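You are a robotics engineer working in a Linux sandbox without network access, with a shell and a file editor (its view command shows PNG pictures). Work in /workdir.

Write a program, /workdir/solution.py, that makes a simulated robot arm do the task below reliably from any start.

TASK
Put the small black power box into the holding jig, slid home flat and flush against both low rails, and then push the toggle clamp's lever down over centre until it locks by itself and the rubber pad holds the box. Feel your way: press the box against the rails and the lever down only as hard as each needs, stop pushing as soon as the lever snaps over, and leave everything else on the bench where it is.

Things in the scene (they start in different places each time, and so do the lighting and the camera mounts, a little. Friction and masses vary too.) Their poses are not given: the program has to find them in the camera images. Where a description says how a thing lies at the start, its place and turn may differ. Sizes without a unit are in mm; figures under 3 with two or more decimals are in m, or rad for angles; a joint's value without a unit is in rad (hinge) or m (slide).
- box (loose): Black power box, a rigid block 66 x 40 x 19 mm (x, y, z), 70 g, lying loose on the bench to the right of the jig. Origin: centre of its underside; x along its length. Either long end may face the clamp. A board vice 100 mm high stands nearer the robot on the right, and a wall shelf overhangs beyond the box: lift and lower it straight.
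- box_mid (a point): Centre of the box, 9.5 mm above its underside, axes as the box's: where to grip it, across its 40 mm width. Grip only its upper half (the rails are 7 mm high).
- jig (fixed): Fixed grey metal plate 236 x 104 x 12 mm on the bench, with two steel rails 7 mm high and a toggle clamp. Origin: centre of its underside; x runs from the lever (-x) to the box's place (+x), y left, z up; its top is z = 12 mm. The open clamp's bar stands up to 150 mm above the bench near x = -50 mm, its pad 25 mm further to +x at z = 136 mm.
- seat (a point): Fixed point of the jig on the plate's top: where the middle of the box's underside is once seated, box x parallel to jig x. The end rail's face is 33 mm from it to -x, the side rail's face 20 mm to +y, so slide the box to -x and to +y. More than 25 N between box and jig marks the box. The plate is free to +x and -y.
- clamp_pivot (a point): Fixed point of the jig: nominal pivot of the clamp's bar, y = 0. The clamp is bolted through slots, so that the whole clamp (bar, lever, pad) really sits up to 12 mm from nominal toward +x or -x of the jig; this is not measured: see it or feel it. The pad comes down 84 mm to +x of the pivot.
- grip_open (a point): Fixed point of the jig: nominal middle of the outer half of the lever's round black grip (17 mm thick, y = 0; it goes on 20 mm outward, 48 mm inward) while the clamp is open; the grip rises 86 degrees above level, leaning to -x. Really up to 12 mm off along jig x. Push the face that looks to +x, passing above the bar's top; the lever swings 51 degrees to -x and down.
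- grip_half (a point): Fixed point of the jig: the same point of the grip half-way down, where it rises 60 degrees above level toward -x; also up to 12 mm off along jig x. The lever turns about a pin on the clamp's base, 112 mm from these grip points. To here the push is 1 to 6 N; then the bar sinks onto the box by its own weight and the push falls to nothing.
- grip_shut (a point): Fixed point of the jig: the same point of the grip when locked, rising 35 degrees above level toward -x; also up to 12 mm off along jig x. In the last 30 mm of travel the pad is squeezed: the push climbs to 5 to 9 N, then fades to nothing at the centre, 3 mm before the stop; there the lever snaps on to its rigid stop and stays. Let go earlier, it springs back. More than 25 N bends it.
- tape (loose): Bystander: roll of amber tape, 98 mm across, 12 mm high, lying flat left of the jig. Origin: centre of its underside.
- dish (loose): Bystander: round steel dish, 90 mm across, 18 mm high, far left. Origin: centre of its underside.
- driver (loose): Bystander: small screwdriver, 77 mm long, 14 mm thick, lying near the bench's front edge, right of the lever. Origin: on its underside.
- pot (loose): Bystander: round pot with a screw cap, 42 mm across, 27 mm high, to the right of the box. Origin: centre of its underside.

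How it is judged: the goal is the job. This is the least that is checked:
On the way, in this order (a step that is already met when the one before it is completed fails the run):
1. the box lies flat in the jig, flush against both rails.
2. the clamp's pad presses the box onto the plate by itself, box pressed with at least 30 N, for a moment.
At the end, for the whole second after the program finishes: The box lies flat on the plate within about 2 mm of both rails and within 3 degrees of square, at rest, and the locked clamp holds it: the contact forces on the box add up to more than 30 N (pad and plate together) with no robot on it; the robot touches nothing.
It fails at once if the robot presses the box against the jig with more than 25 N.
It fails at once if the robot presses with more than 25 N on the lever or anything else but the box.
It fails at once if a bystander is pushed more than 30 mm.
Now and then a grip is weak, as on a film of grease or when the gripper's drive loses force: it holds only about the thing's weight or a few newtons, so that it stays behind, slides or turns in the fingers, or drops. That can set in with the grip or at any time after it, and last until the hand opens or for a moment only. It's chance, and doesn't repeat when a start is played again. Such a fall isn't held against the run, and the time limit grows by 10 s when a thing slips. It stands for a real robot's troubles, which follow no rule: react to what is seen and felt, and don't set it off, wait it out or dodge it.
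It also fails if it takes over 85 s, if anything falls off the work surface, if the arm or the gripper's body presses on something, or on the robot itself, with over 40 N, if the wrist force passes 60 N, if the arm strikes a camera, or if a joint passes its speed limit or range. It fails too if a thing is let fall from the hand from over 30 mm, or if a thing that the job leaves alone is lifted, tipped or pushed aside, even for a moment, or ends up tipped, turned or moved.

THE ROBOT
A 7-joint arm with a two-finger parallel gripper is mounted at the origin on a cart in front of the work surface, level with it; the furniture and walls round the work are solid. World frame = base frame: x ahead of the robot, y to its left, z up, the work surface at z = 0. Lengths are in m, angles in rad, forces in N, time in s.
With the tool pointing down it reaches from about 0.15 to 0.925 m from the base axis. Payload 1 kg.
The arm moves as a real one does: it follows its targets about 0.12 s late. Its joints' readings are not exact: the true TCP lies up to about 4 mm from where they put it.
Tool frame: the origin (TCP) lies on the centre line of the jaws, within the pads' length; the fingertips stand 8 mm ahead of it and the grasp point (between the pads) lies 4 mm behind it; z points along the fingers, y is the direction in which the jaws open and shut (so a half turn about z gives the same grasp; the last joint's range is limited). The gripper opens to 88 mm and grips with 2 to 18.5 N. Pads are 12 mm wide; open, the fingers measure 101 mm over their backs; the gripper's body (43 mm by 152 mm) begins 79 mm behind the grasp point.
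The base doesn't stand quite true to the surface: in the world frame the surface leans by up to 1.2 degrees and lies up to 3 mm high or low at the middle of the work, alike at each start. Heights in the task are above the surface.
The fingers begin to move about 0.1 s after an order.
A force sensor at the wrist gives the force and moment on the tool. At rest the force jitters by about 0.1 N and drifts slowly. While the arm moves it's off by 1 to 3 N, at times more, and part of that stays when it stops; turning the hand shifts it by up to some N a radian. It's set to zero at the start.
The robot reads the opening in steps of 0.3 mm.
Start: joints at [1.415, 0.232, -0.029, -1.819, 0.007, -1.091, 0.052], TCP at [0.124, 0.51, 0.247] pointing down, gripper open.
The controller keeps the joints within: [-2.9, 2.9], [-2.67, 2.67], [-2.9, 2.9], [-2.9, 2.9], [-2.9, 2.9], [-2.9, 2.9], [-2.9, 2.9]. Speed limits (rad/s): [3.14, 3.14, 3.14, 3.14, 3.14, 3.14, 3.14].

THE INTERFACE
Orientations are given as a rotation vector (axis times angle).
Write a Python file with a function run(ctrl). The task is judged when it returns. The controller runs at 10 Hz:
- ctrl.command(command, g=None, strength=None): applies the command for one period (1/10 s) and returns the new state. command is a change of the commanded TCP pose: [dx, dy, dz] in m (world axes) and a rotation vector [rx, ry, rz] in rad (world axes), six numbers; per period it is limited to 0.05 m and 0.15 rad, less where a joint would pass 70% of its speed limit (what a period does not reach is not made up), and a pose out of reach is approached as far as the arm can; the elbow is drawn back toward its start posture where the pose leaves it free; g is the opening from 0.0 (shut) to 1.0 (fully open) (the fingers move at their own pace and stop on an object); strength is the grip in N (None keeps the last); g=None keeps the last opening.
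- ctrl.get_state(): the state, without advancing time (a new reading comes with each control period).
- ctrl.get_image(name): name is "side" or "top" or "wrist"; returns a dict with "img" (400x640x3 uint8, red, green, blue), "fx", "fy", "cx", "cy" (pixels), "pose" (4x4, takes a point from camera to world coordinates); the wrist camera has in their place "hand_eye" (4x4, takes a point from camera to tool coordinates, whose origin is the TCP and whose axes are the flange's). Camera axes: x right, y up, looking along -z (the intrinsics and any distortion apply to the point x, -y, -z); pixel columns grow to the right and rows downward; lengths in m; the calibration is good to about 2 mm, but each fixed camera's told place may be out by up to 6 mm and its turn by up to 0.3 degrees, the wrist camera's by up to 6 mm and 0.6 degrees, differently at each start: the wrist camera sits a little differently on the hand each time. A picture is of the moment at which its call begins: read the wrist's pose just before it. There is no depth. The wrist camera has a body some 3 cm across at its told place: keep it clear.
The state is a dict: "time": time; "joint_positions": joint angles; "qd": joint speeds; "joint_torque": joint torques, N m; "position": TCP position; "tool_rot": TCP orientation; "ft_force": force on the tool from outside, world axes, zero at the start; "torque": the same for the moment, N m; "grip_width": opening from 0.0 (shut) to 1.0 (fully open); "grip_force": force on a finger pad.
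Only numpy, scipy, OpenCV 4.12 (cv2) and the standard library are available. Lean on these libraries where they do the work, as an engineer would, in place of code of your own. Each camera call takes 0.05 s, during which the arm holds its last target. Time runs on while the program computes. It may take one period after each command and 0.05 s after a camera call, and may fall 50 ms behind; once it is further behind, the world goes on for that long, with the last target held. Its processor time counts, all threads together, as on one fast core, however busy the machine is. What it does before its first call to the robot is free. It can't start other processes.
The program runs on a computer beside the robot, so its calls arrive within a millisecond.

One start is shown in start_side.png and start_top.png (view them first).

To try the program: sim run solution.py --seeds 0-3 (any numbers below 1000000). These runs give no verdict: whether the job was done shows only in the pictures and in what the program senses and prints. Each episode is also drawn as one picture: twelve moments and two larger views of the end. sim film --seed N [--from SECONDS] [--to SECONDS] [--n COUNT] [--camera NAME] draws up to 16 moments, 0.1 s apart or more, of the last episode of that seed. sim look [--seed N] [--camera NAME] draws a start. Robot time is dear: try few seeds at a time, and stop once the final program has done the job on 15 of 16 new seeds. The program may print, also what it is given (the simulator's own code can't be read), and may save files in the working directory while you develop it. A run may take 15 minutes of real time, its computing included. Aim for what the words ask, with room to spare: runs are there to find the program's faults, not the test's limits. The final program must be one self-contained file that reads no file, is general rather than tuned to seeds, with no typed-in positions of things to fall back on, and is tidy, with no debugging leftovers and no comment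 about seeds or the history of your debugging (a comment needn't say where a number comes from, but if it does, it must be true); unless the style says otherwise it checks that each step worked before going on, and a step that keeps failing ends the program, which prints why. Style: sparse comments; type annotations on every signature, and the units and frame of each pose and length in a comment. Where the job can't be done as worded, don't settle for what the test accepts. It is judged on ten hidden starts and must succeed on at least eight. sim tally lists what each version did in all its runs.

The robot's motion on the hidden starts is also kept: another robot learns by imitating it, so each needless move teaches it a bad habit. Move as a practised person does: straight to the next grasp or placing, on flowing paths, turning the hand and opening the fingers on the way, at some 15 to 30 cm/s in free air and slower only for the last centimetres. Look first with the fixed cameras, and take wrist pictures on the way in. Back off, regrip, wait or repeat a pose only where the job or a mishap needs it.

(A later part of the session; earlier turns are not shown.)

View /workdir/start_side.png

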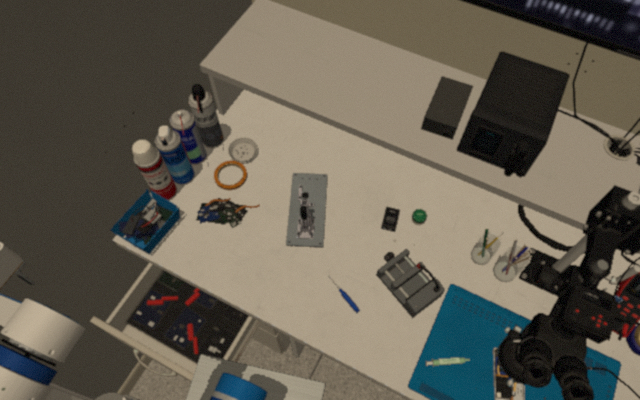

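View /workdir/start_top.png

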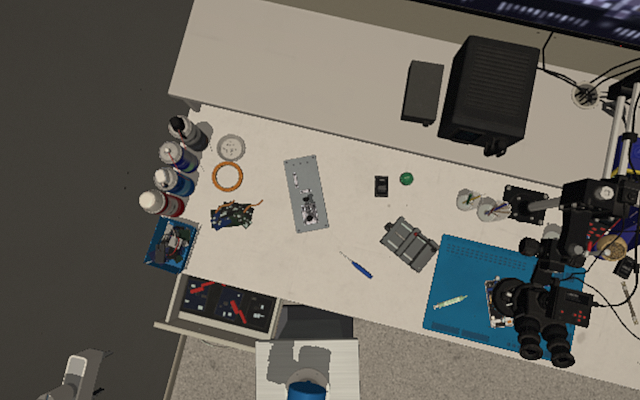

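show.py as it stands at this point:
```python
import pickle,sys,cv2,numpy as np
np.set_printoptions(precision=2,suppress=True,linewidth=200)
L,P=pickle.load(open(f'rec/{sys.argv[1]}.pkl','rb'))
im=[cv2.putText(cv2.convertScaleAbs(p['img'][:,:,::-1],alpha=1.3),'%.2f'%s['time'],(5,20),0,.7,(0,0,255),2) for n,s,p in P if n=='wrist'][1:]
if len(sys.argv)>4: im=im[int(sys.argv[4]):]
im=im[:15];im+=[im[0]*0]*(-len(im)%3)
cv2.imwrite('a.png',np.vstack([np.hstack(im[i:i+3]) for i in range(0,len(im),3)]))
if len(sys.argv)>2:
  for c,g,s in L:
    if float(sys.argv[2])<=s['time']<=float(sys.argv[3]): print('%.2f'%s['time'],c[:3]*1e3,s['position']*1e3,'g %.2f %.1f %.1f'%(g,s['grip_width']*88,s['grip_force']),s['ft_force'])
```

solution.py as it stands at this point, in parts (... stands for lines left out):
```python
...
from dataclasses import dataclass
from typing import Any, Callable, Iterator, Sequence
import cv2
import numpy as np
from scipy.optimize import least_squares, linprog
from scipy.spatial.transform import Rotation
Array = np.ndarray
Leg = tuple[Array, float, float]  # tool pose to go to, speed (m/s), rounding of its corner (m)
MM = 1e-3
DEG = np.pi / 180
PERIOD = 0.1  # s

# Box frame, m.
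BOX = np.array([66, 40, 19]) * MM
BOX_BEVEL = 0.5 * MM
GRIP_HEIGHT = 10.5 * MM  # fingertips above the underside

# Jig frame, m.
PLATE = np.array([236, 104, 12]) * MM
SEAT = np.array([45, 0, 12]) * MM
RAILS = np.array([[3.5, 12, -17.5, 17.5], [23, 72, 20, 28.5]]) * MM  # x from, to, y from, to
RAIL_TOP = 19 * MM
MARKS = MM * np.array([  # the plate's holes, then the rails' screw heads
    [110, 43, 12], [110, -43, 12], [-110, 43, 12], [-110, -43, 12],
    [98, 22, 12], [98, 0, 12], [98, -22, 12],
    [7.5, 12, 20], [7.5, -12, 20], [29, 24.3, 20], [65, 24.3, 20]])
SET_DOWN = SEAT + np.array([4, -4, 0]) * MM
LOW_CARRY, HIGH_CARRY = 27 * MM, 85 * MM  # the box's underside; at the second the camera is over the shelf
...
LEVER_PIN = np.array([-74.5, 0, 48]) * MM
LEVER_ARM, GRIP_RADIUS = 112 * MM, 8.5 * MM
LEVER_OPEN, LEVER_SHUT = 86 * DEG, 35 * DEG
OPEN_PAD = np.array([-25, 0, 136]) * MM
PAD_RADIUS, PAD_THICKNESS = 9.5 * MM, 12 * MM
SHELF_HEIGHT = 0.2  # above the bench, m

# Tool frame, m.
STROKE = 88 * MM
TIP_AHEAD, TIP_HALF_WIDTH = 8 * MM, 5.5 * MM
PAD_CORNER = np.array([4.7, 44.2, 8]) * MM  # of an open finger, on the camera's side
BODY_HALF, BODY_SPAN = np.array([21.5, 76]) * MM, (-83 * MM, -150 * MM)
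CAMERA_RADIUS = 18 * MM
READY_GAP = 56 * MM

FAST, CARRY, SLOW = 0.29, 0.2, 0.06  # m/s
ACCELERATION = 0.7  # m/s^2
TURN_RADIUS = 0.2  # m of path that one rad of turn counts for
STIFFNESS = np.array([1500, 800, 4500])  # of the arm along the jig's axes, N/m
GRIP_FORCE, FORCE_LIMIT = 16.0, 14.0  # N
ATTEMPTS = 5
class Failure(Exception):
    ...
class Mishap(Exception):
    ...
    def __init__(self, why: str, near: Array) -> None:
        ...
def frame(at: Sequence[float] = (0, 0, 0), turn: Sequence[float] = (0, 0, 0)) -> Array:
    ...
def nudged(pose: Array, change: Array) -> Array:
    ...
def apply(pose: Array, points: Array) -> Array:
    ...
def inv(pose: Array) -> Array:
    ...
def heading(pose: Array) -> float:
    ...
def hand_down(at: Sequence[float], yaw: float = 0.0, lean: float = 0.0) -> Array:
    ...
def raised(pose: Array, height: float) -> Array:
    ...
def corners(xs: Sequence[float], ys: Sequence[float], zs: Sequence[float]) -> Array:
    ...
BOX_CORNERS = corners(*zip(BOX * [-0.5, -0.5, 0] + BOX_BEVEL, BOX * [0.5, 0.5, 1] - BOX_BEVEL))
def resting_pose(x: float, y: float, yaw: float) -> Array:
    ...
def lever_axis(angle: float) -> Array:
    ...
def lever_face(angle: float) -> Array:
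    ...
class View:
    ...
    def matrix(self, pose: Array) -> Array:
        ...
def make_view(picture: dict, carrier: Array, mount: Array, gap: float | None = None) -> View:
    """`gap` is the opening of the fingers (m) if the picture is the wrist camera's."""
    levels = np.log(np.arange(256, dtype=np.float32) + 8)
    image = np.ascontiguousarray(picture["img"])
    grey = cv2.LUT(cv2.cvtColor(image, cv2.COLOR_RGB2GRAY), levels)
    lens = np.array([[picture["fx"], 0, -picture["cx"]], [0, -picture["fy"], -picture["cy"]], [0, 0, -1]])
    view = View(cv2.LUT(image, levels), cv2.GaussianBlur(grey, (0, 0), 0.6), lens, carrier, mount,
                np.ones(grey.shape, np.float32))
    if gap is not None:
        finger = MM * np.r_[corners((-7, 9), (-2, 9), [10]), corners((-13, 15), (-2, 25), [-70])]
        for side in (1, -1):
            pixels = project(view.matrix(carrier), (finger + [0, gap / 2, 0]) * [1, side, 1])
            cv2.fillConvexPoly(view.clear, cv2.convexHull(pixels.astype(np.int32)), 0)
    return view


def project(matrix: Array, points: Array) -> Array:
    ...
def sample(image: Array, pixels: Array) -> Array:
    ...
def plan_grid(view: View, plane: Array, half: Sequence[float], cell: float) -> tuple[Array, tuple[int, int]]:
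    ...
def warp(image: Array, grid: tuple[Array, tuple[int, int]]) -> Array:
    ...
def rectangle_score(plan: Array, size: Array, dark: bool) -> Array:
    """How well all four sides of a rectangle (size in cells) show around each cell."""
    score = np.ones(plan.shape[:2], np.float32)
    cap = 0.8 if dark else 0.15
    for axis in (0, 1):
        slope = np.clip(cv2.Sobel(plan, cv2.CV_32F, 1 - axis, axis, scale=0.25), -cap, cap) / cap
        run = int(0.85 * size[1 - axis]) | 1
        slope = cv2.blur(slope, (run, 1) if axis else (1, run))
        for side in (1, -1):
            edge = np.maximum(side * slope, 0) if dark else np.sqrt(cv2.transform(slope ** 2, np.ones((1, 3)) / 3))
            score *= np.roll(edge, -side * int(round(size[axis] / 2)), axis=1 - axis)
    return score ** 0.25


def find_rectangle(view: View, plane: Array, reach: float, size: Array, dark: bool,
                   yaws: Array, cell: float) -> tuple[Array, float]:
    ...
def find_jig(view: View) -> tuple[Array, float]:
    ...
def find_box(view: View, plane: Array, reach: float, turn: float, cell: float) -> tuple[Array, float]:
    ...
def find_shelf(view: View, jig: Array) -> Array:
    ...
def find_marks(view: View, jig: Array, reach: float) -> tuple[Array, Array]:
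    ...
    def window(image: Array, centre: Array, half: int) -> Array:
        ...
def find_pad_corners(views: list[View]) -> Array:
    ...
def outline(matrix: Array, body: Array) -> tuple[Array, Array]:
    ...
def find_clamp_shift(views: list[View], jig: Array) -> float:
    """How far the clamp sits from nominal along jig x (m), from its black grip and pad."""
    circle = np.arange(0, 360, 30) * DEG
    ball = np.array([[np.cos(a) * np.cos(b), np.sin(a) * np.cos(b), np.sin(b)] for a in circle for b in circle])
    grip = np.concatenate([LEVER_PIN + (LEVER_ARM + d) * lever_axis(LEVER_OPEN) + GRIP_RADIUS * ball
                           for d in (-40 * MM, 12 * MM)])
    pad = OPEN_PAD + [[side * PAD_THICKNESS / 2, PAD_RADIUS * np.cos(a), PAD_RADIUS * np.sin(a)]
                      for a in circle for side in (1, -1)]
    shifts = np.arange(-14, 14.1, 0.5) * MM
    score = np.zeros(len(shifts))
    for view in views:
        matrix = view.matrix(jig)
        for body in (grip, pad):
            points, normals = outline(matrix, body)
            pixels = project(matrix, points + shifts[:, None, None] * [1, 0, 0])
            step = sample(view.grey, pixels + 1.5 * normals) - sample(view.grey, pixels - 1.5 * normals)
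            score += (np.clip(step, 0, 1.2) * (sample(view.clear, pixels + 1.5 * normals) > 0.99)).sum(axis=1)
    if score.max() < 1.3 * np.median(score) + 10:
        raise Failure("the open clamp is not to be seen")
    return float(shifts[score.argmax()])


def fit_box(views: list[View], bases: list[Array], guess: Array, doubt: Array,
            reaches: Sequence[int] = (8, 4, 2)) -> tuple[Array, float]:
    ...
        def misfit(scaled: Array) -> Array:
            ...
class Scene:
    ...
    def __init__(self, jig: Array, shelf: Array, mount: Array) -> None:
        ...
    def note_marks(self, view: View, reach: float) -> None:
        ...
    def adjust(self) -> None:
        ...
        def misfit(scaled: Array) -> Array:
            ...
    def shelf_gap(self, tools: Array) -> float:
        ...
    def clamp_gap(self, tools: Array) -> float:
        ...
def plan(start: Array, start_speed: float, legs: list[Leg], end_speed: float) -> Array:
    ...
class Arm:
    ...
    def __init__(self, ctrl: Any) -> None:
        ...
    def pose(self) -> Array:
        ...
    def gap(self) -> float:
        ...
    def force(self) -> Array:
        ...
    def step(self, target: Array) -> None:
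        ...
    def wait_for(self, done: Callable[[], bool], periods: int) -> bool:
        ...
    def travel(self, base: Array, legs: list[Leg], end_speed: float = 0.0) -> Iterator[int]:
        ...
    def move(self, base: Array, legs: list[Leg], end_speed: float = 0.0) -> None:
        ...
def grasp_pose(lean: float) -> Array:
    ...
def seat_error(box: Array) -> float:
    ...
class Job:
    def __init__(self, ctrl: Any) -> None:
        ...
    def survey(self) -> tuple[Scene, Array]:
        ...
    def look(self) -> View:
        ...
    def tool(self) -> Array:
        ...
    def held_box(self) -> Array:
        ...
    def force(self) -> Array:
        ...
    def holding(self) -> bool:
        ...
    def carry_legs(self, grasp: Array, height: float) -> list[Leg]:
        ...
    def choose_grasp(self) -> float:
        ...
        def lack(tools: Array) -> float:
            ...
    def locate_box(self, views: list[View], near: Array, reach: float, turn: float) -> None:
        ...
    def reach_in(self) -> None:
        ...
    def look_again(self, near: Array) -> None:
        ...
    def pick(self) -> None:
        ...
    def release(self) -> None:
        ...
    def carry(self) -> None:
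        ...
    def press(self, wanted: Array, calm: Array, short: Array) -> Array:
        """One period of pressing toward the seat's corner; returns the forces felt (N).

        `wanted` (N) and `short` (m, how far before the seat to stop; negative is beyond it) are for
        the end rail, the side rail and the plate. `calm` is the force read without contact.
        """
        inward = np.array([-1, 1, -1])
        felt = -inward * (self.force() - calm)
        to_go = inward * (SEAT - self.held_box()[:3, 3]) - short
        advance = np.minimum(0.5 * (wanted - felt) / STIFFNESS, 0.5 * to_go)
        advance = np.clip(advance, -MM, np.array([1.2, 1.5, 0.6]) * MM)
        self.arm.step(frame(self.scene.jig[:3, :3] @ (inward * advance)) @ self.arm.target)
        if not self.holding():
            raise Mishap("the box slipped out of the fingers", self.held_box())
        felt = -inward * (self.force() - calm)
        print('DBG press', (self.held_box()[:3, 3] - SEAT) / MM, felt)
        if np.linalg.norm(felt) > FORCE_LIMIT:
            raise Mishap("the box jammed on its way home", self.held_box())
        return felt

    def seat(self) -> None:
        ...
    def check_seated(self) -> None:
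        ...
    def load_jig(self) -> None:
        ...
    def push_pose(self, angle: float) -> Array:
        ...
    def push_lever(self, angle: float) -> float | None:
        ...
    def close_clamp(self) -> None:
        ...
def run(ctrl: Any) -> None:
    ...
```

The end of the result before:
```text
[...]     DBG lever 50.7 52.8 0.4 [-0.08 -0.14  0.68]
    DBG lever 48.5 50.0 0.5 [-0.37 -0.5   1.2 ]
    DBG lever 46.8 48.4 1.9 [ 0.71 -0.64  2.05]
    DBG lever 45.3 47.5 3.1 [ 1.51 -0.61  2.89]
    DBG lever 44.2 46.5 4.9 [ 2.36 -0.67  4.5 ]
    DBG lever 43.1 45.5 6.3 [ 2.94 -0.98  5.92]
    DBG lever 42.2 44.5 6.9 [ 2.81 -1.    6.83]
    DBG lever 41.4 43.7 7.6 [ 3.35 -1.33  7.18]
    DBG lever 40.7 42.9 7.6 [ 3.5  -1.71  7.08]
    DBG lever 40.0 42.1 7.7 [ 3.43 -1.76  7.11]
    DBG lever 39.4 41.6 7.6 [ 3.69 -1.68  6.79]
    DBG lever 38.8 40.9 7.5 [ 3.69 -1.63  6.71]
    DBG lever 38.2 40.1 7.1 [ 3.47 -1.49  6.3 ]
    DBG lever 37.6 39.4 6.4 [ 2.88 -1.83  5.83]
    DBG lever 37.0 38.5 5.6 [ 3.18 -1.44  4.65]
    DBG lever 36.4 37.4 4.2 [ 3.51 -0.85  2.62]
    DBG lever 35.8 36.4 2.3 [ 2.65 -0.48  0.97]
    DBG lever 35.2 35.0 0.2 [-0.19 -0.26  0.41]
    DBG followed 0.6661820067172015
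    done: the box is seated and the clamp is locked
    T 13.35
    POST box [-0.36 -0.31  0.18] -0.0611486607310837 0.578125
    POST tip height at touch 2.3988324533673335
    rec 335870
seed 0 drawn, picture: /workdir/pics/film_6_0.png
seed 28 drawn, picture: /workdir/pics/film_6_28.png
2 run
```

```bash
cd /workdir; python3 show.py 335870 4.6 7.2; cat > rp.py <<'E'
from solution import *
import pickle,sys
np.set_printoptions(precision=2,suppress=True,linewidth=200)
def load(key):
    L,P=pickle.load(open(f'rec/{key}.pkl','rb'))
    class C:
        def get_image(s,n): return next(p for m,_,p in P if m==n)
    j=Job.__new__(Job);j.ctrl=C();sc,box=j.survey();j.scene,j.box=sc,box
    W=[(s,p) for n,s,p in P if n=='wrist'][1:]
    V=[make_view(p,frame(s['position'],s['tool_rot']),sc.mount,s['grip_width']*STROKE) for s,p in W]
    n=next(i for i,(s,p) in enumerate(W) if s['grip_width']<.99)
    for v in V[:n]: sc.note_marks(v,.022)
    sc.pad_pixels=find_pad_corners(V[:n]);sc.adjust()
    V=[make_view(p,frame(s['position'],s['tool_rot']),sc.mount,s['grip_width']*STROKE) for s,p in W]
    return j,V,n,W,L
def grip_pts(sh):
    circle=np.arange(0,360,30)*DEG
    ball=np.array([[np.cos(a)*np.cos(b),np.sin(a)*np.cos(b),np.sin(b)] for a in circle for b in circle])
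    grip=np.concatenate([LEVER_PIN+(LEVER_ARM+d)*lever_axis(LEVER_OPEN)+GRIP_RADIUS*ball for d in(-40*MM,12*MM)])
    pad=OPEN_PAD+[[side*PAD_THICKNESS/2,PAD_RADIUS*np.cos(a),PAD_RADIUS*np.sin(a)] for a in circle for side in(1,-1)]
    return grip+[sh,0,0],pad+[sh,0,0]
def draw(im,m,bodies,k=2):
    im=cv2.resize(cv2.convertScaleAbs(im[:,:,::-1],alpha=1.5),None,fx=k,fy=k,interpolation=cv2.INTER_CUBIC)
    for b in bodies:
        for p in project(m,outline(m,b)[0]): cv2.circle(im,tuple(((p+.5)*k-.5).round().astype(int)),1,(0,0,255),-1)
    return im
if __name__=='__main__':
    j,V,n,W,L=load(sys.argv[1]);sh=find_clamp_shift(V[:n],j.scene.jig);print(sh)
    o=[draw(W[i][1]['img'],V[i].matrix(j.scene.jig),grip_pts(sh))[300:] for i in range(1,7)]
    cv2.imwrite('b.png',np.vstack([np.hstack(o[i:i+2]) for i in(0,2,4)]))
E
python3 rp.py 335870
```

View /workdir/a.png

View /workdir/b.png

```text
4.60 [-0.02 -0.06 -7.06] [702.81 -81.8   38.18] g 0.64 55.9 0.0 [-1.06  0.08 -0.41]
4.70 [-0.02 -0.05 -5.96] [703.04 -81.76  29.31] g 0.64 55.9 0.0 [-0.82  0.46 -0.06]
4.80 [-0.01 -0.03 -3.38] [703.15 -81.55  23.16] g 0.64 55.9 0.0 [-0.17  0.06 -0.13]
4.90 [0. 0. 0.] [702.92 -81.32  19.24] g 0.00 55.9 0.0 [-0.56  0.25 -0.16]
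5.00 [0. 0. 0.] [702.89 -81.23  18.11] g 0.00 44.6 0.0 [-0.46  0.02  0.06]
5.10 [0. 0. 0.] [703.37 -81.39  17.95] g 0.00 40.6 16.0 [-1.41  0.18  3.89]
5.20 [0.01 0.04 4.41] [703.27 -81.33  17.99] g 0.00 40.6 16.0 [-0.17 -0.04 -0.26]
5.30 [ 0.03  0.1  10.71] [701.33 -80.68  20.27] g 0.00 40.6 16.0 [-0.23  0.06 -0.67]
5.40 [-1.23  2.73  9.43] [700.8  -80.34  29.01] g 0.00 40.6 16.0 [-0.94 -0.02 -0.29]
5.50 [-4.07  8.61  2.37] [701.16 -77.52  39.23] g 0.00 40.6 16.0 [ 0.66 -0.95 -0.38]
5.60 [-6.23 13.12 -0.1 ] [698.66 -70.43  44.51] g 0.00 40.6 16.0 [-0.43 -0.52 -0.53]
5.70 [-8.12 17.08 -0.13] [692.27 -57.84  44.82] g 0.00 40.6 16.0 [-1.3  -0.03 -0.34]
5.80 [-8.24 17.35 -0.13] [684.46 -41.45  44.43] g 0.00 40.6 16.0 [-0.62  0.47 -1.69]
5.95 [-8.24 17.35 -0.13] [674.73 -19.85  44.15] g 0.00 40.6 16.0 [-0.85 -0.87 -0.79]
6.05 [-8.24 17.35 -0.13] [667.91  -6.08  44.2 ] g 0.00 40.6 16.0 [-0.75  0.33 -0.94]
6.15 [-8.09 17.02 -0.13] [659.78  10.88  43.96] g 0.00 40.6 16.0 [ 0.15 -0.17 -0.88]
6.25 [-6.06 12.75 -0.1 ] [652.01  27.85  44.23] g 0.00 40.6 16.0 [-0.13  0.82  0.51]
6.40 [-3.54  7.43 -0.99] [644.88  44.43  44.89] g 0.00 40.6 16.0 [-0.63 -0.08 -0.6 ]
6.50 [-1.02  2.04 -7.01] [642.42  49.44  43.56] g 0.00 40.6 16.0 [-0.39  0.33 -0.36]
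6.60 [-0.01 -0.04 -4.57] [640.63  50.63  38.1 ] g 0.00 40.6 16.0 [-0.71  0.09 -0.7 ]
6.70 [-0.58  1.63 -0.57] [639.48  50.97  32.91] g 0.00 40.6 16.0 [-0.05  0.11 -0.55]
6.80 [-0.38  1.56 -0.55] [639.    52.77  30.86] g 0.00 40.6 16.0 [-0.18 -0.09 -0.34]
6.90 [-0.44  0.73 -0.52] [638.85  54.18  30.19] g 0.00 40.6 16.0 [-0.55 -0.04 -0.6 ]
7.00 [-0.37  0.02 -0.54] [638.34  55.39  29.34] g 0.00 40.6 16.0 [-0.45  0.08 -0.69]
7.10 [-0.11 -0.58 -0.55] [638.53  55.55  28.95] g 0.00 40.6 16.0 [-1.02  0.17  2.78]
7.20 [-1.21  0.14  0.22] [638.78  55.43  28.94] g 0.00 40.6 16.0 [0.1  0.26 2.37]
-0.014
```

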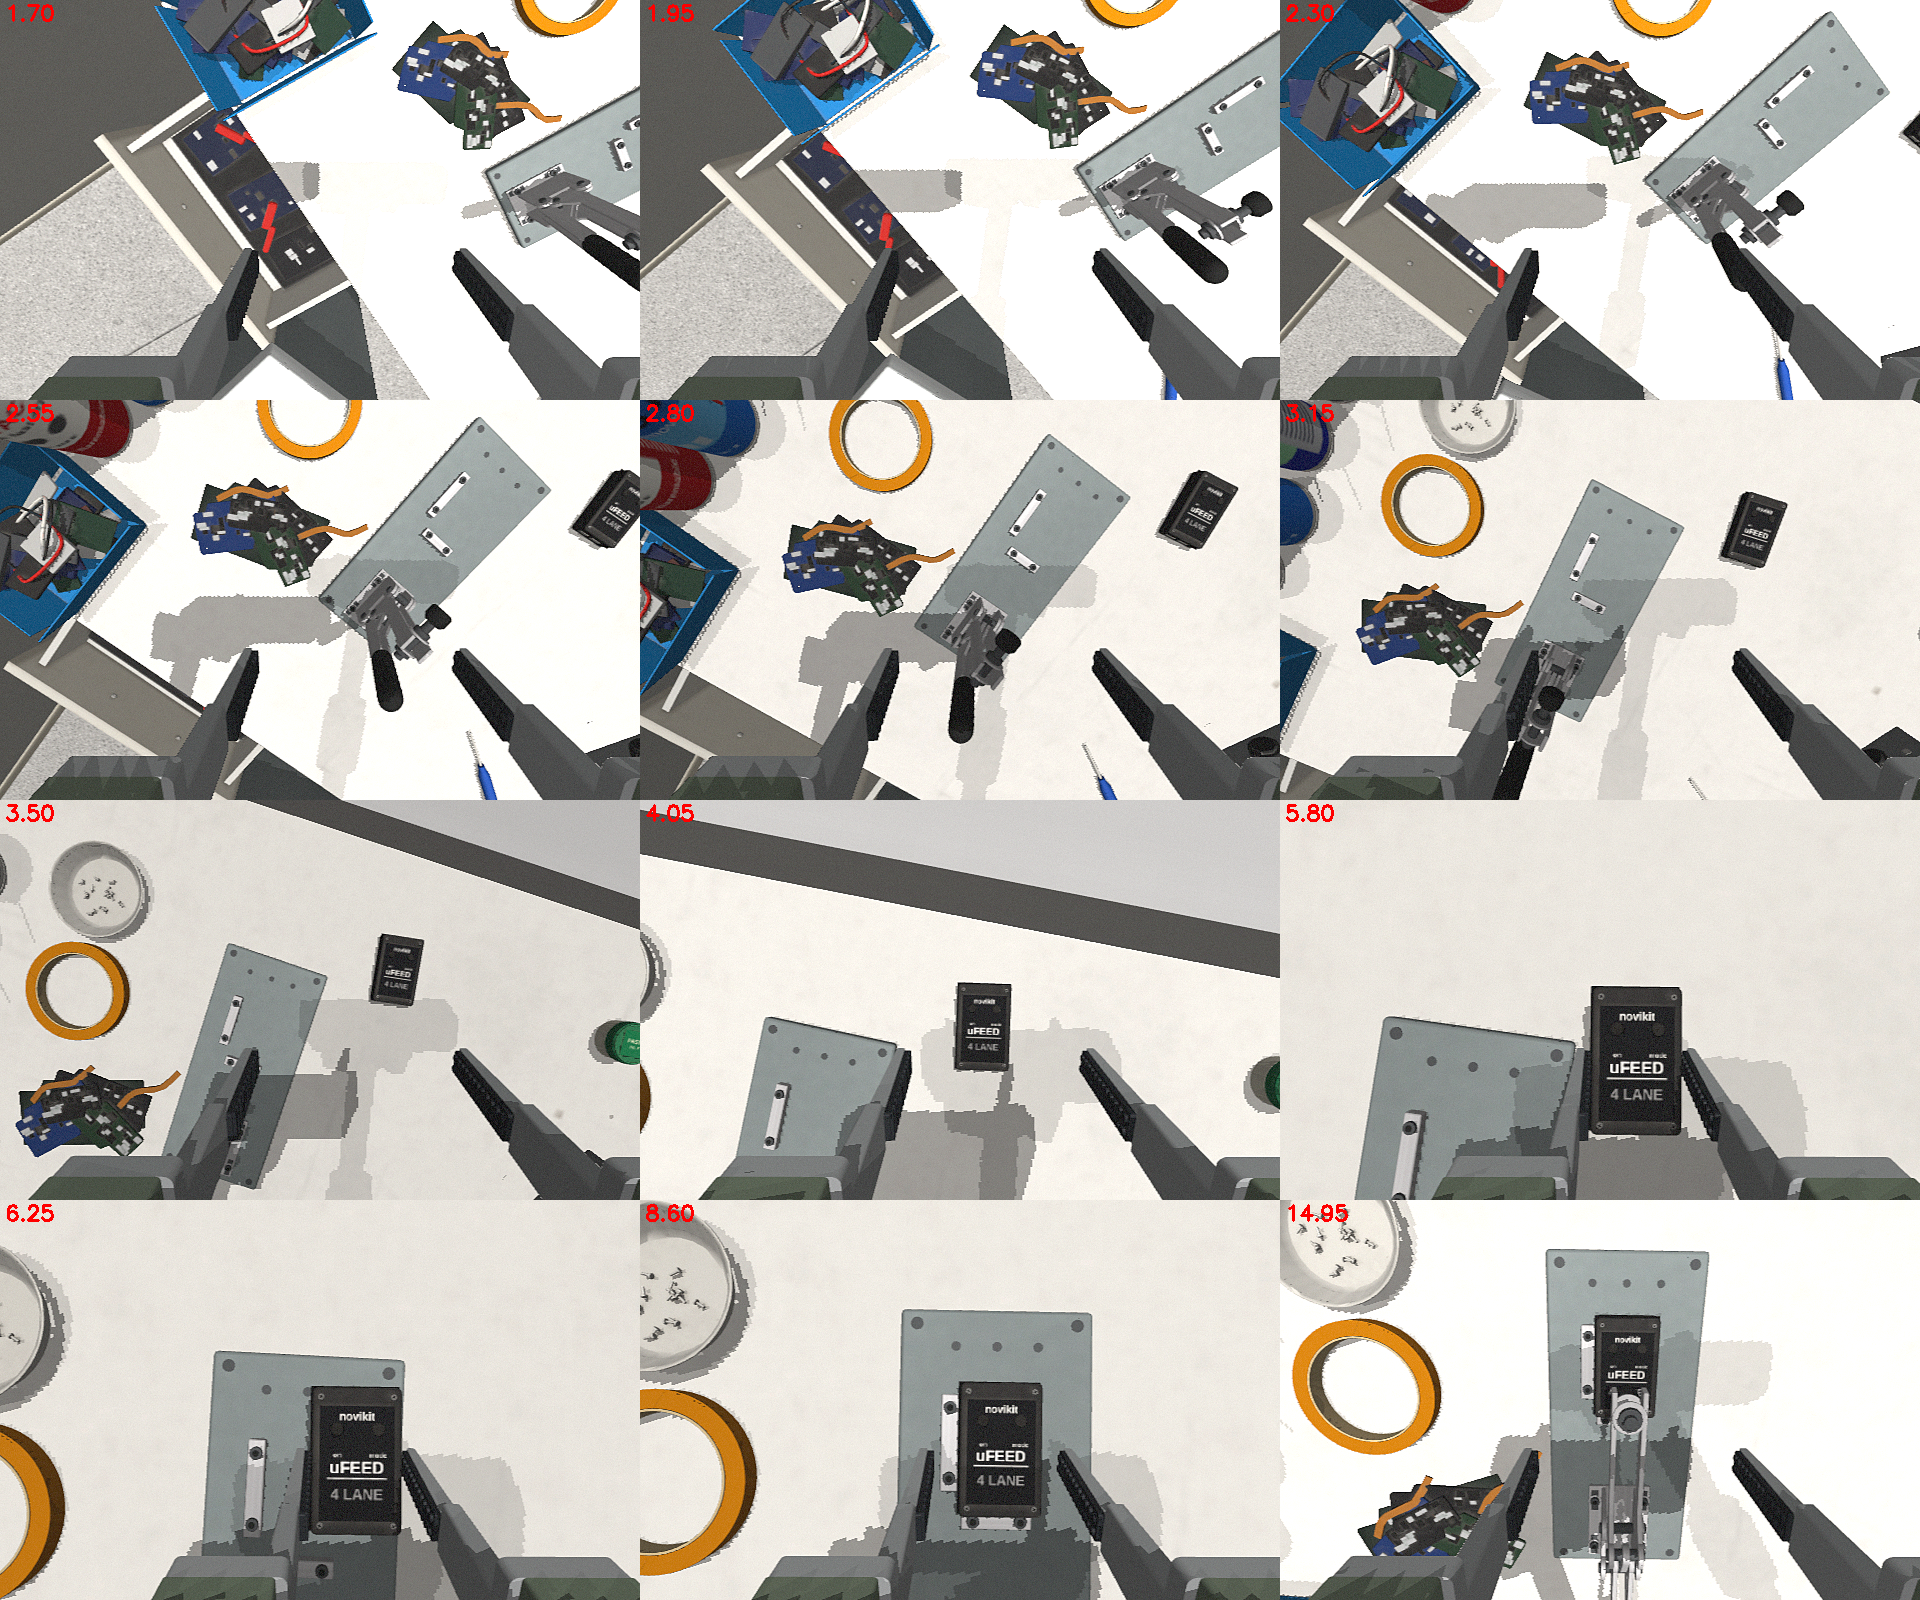

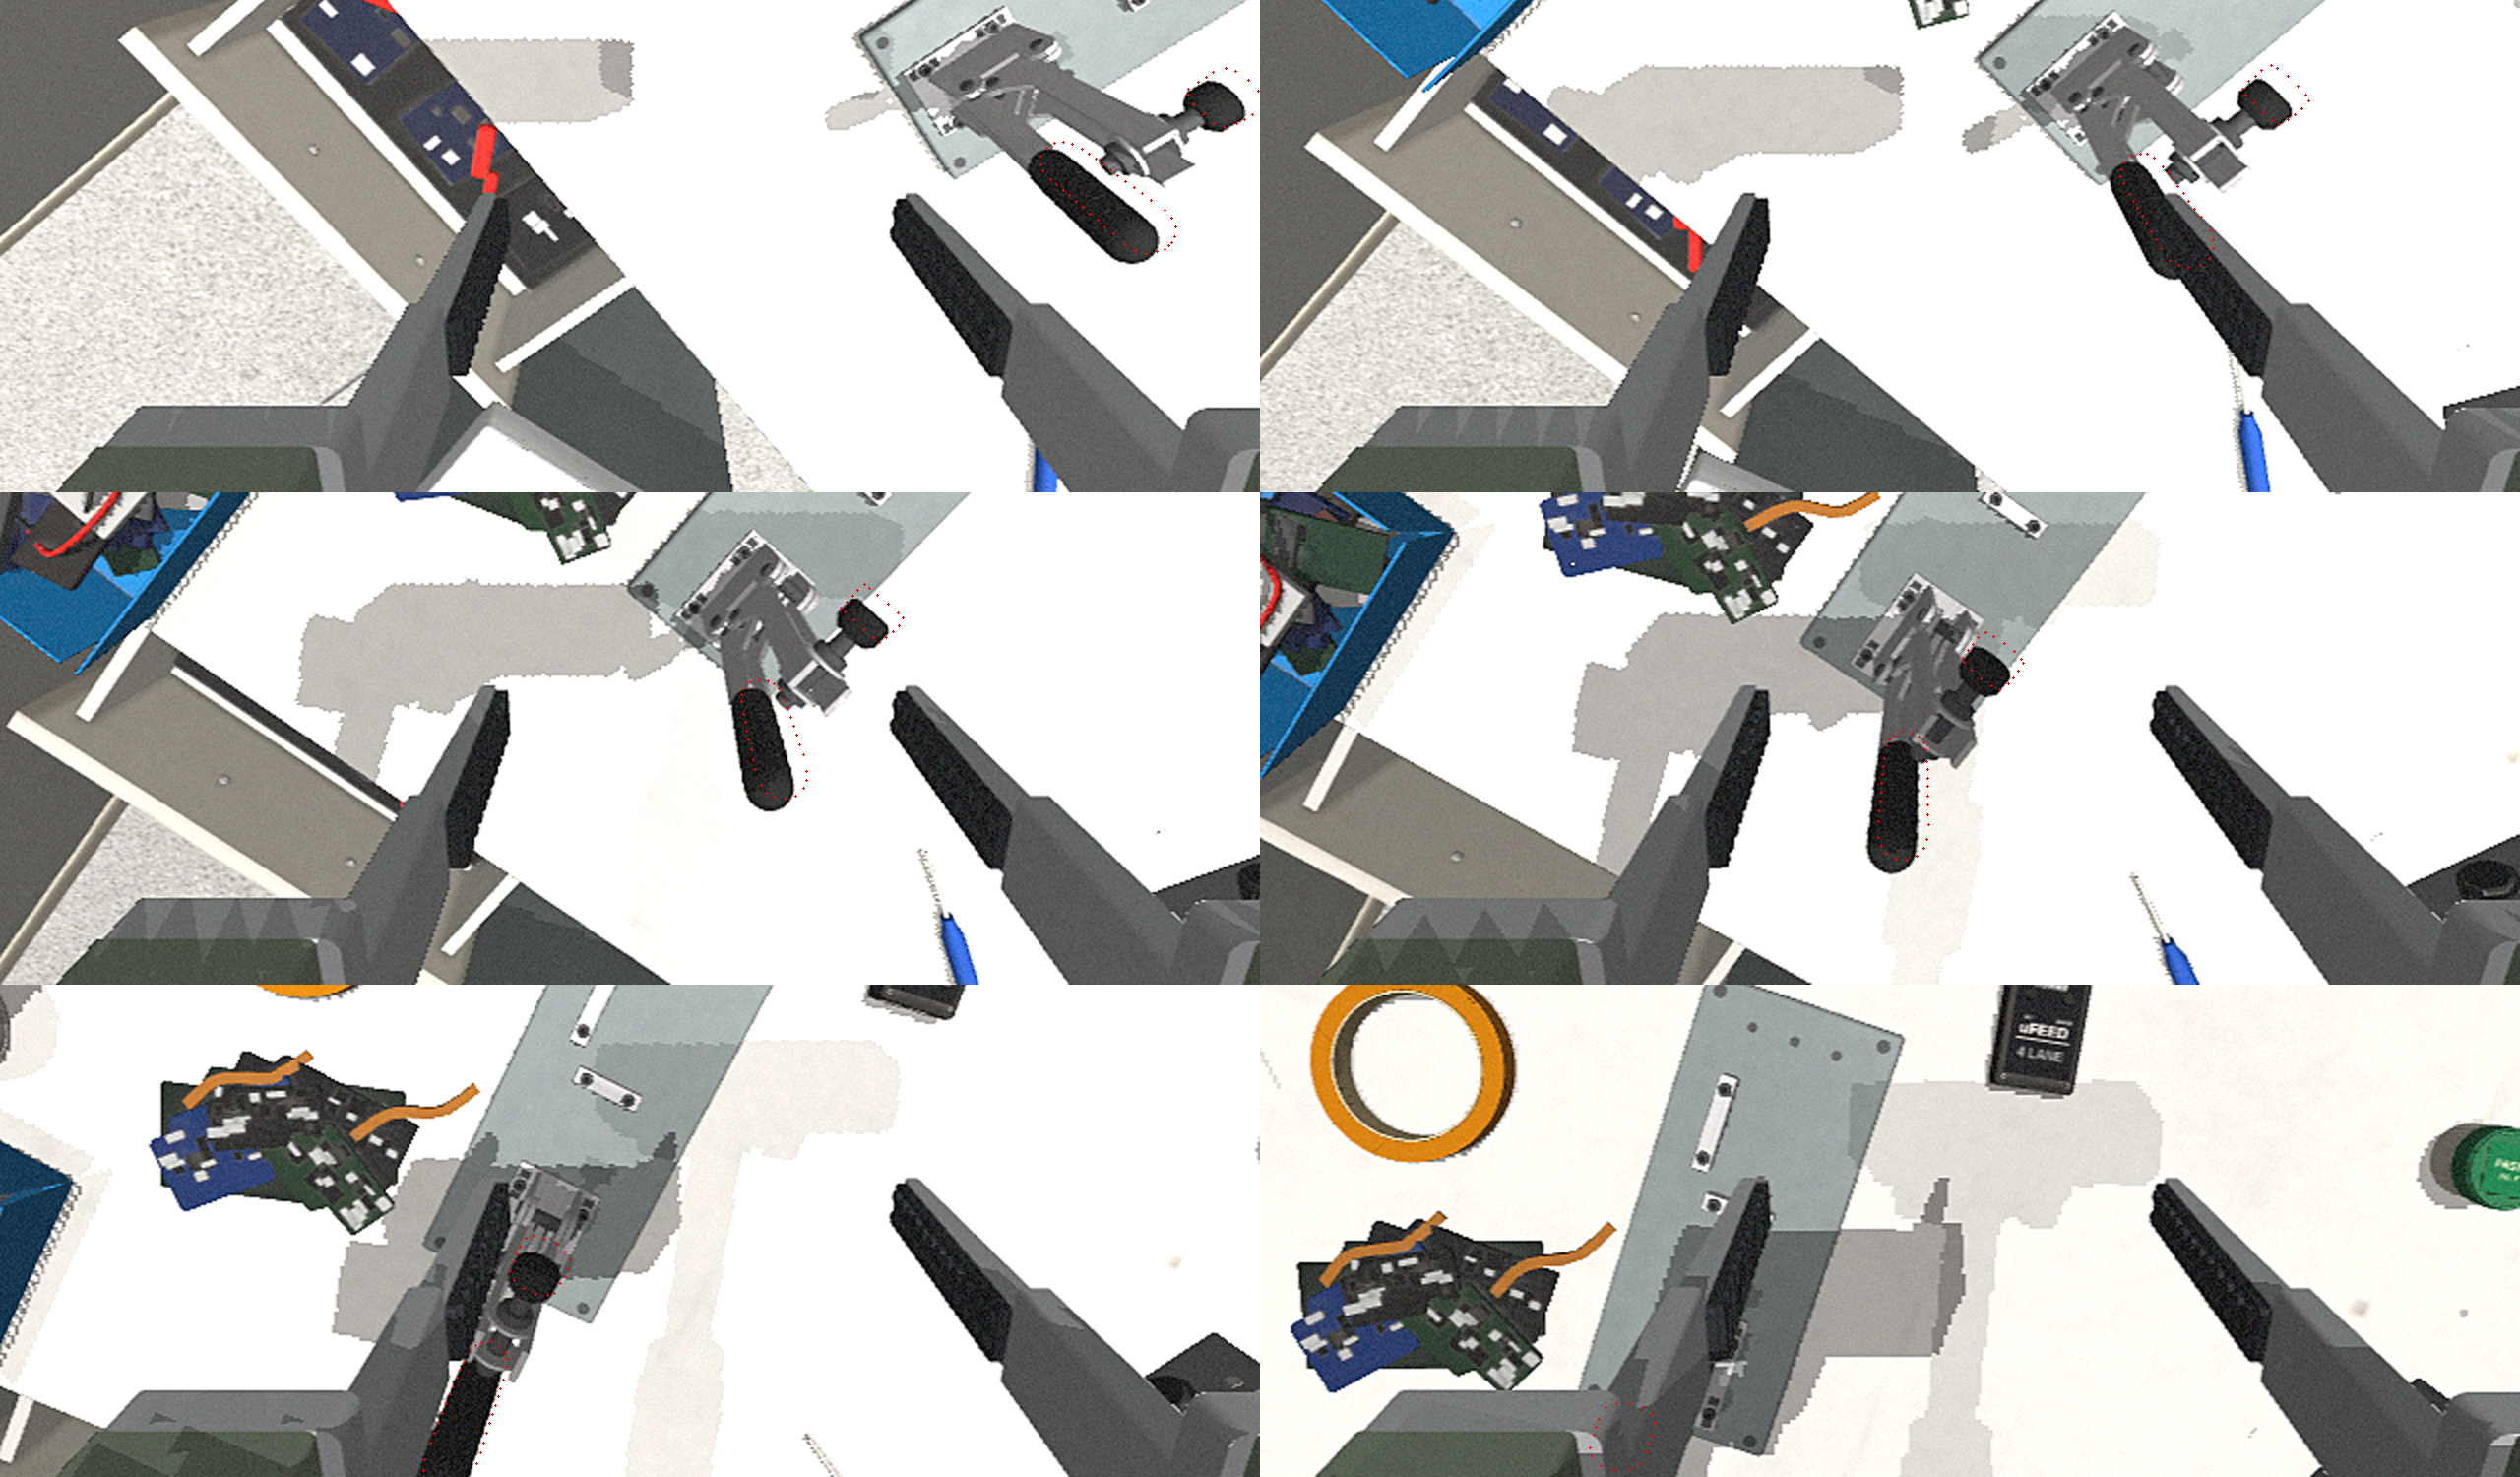

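```bash
cd /workdir; python3 - <<'E'
s=open('solution.py').read()
def rep(a,b):
    global s
    assert s.count(a)==1,a
    s=s.replace(a,b)
rep("np.arange(-14, 14.1, 0.5)","np.arange(-28, 20.1, 0.5)")
rep("[4.7, 44.2, 8]","[4.7, 44.2, 6]")
rep("GRIP_HEIGHT = 10.5","GRIP_HEIGHT = 9.5")
rep("""        for side in (1, -1):
            pixels = project(view.matrix(carrier), (finger + [0, gap / 2, 0]) * [1, side, 1])
            cv2.fillConvexPoly(view.clear, cv2.convexHull(pixels.astype(np.int32)), 0)
""","""        carriage = MM * corners((-15, 17), (0, 55), (-55, -80))
        for part in (finger, carriage):
            for side in (1, -1):
                pixels = project(view.matrix(carrier), (part + [0, gap / 2, 0]) * [1, side, 1])
                cv2.fillConvexPoly(view.clear, cv2.convexHull(pixels.astype(np.int32)), 0)
""")
rep("0.5 * (wanted - felt)","0.35 * (wanted - felt)")
open('solution.py','w').write(s)
E
./go 2,6,20,25,44,54 > out.txt; grep -v "DBG lever\|DBG press" out.txt
```

```text
seed 2: ran (4.95 s)
  peaks (forces smoothed over 0.04 s; joint_speed as a share of its limit): {'wrist_N': 0.75, 'joint_speed': 0.2}
  printed:
    stopped: the wrist pictures do not agree on the jig and the fingertips
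    T 3.65
    rec 808156
seed 6: ran (20.15 s)
  peaks (forces smoothed over 0.04 s; joint_speed as a share of its limit): {'wrist_N': 7.04, 'joint_speed': 0.18}
  printed:
    DBG 6 [4, 4, 4, 4, 5, 7] [-0.53  5.   -1.08] [-0.24  0.3   0.02] [-5.26  1.87 -4.39] [-0.18 -0.55  0.66] clamp 0.0035
    DBG box [ -67.62 -239.8     0.61] [-17.92  -0.01   0.03] 0.9935064935064936
    DBG lean 0.0 0.08887978778881961
    DBG held [1.39 0.83 1.32] [-0.01 -2.35  0.67] 0.9672131147540983
    DBG held [0.11 0.88 0.16] [-0.02 -2.39  0.7 ] 0.9672131147540983
    DBG seated [ 0.3  -0.03  0.29] -0.2597441800370664 0.813953488372093 0.4008415013139893
    DBG followed 1.207703871044945
    done: the box is seated and the clamp is locked
    T 14.2
    POST box [ 0.39 -0.23  0.15] -0.018664962198512682 0.6349206349206349
    POST tip height at touch 0.06753533759017927
    rec 619468
seed 20: ran (19.4 s)
  peaks (forces smoothed over 0.04 s; joint_speed as a share of its limit): {'wrist_N': 6.97, 'joint_speed': 0.18}
  printed:
    DBG 7 [10, 10, 9, 9, 6, 5, 4] [ 1.84 10.53 -2.14] [-0.52  0.09  0.96] [-3.63  1.28 -2.41] [ 0.07 -0.56  0.48] clamp -0.0105
    DBG box [ -11.81 -214.66    0.4 ] [15.4   0.    0.03] 0.993103448275862
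    DBG lean 1.5000000000000002 0.02492031468341257
    DBG held [0.81 0.81 0.63] [-0.01 -2.49  0.66] 0.8983050847457628
    DBG held [0.76 0.77 0.54] [-0.   -2.4   0.67] 0.847457627118644
    DBG seated [ 0.31 -0.12  0.31] -0.17583686713234215 0.6746987951807228 0.4020479302154073
    DBG followed 0.44675530260886653
    done: the box is seated and the clamp is locked
    T 13.35
    POST box [ 0.38 -0.25  0.11] 0.0038336600643229224 0.6290322580645161
    POST tip height at touch 0.3500981230320974
    rec 843105
seed 25: ran (20.0 s)
  peaks (forces smoothed over 0.04 s; joint_speed as a share of its limit): {'wrist_N': 6.95, 'joint_speed': 0.19}
  printed:
    DBG 7 [9, 10, 10, 9, 9, 7, 5] [ 8.91  5.04 -1.38] [-0.38 -0.18 -0.37] [-0.25  3.55 -0.12] [-0.25 -0.8   0.32] clamp -0.0205
    DBG box [  14.13 -214.13    0.57] [18.06  0.    0.01] 1.0
    DBG lean 3.0000000000000004 0.02084227892935308
    DBG held [0.37 0.75 0.88] [-0.18 -2.99  0.62] 0.9672131147540983
    DBG held [0.4  0.73 0.93] [-0.19 -2.91  0.64] 0.9672131147540983
    DBG seated [ 0.26 -0.11  0.28] -0.21875965392000854 0.6506024096385542 0.37870038433307496
    DBG followed 0.3313387282506137
    done: the box is seated and the clamp is locked
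    T 13.85
    POST box [ 0.29 -0.2   0.14] 0.1258279490496761 0.532258064516129
    POST tip height at touch -0.09284771985788254
    rec 380981
seed 44: ran (8.3 s)
  peaks (forces smoothed over 0.04 s; joint_speed as a share of its limit): {'wrist_N': 2.95, 'joint_speed': 0.18}
  printed:
    DBG 7 [6, 4, 4, 4, 3] [ 0.52 -1.48 -2.59] [-0.34  0.41  0.34] [ 1.02  1.92 -3.68] [ 0.28 -0.3   0.61] clamp -0.017
    DBG box [ -63.36 -252.89    0.75] [ 7.03 -0.   -0.07] 0.7152317880794702
    DBG lean 0.0 0.020537610884449588
    DBG held [0.97 0.79 1.62] [-0.2  -2.82  0.58] 0.9838709677419355
    DBG held [0.07 0.8  0.13] [-0.19 -2.96  0.62] 0.9841269841269841
    stopped: the wrist pictures do not agree on the jig and the fingertips
    T 7.0
    rec 415564
seed 54: ran (10.8 s)
  peaks (forces smoothed over 0.04 s; joint_speed as a share of its limit): {'wrist_N': 6.32, 'joint_speed': 0.16}
  printed:
    stopped: the wrist camera does not find the jig's holes
    T 3.75
    POST box [0. 0. 0.] 0.0 0.0
    POST tip height at touch -1.2731660705769627
    rec 988637
seed 2 drawn, picture: /workdir/pics/film_12_2.png
seed 6 drawn, picture: /workdir/pics/film_12_6.png
seed 20 drawn, picture: /workdir/pics/film_12_20.png
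seed 25 drawn, picture: /workdir/pics/film_12_25.png
seed 44 drawn, picture: /workdir/pics/film_12_44.png
seed 54 drawn, picture: /workdir/pics/film_12_54.png
6 run
```

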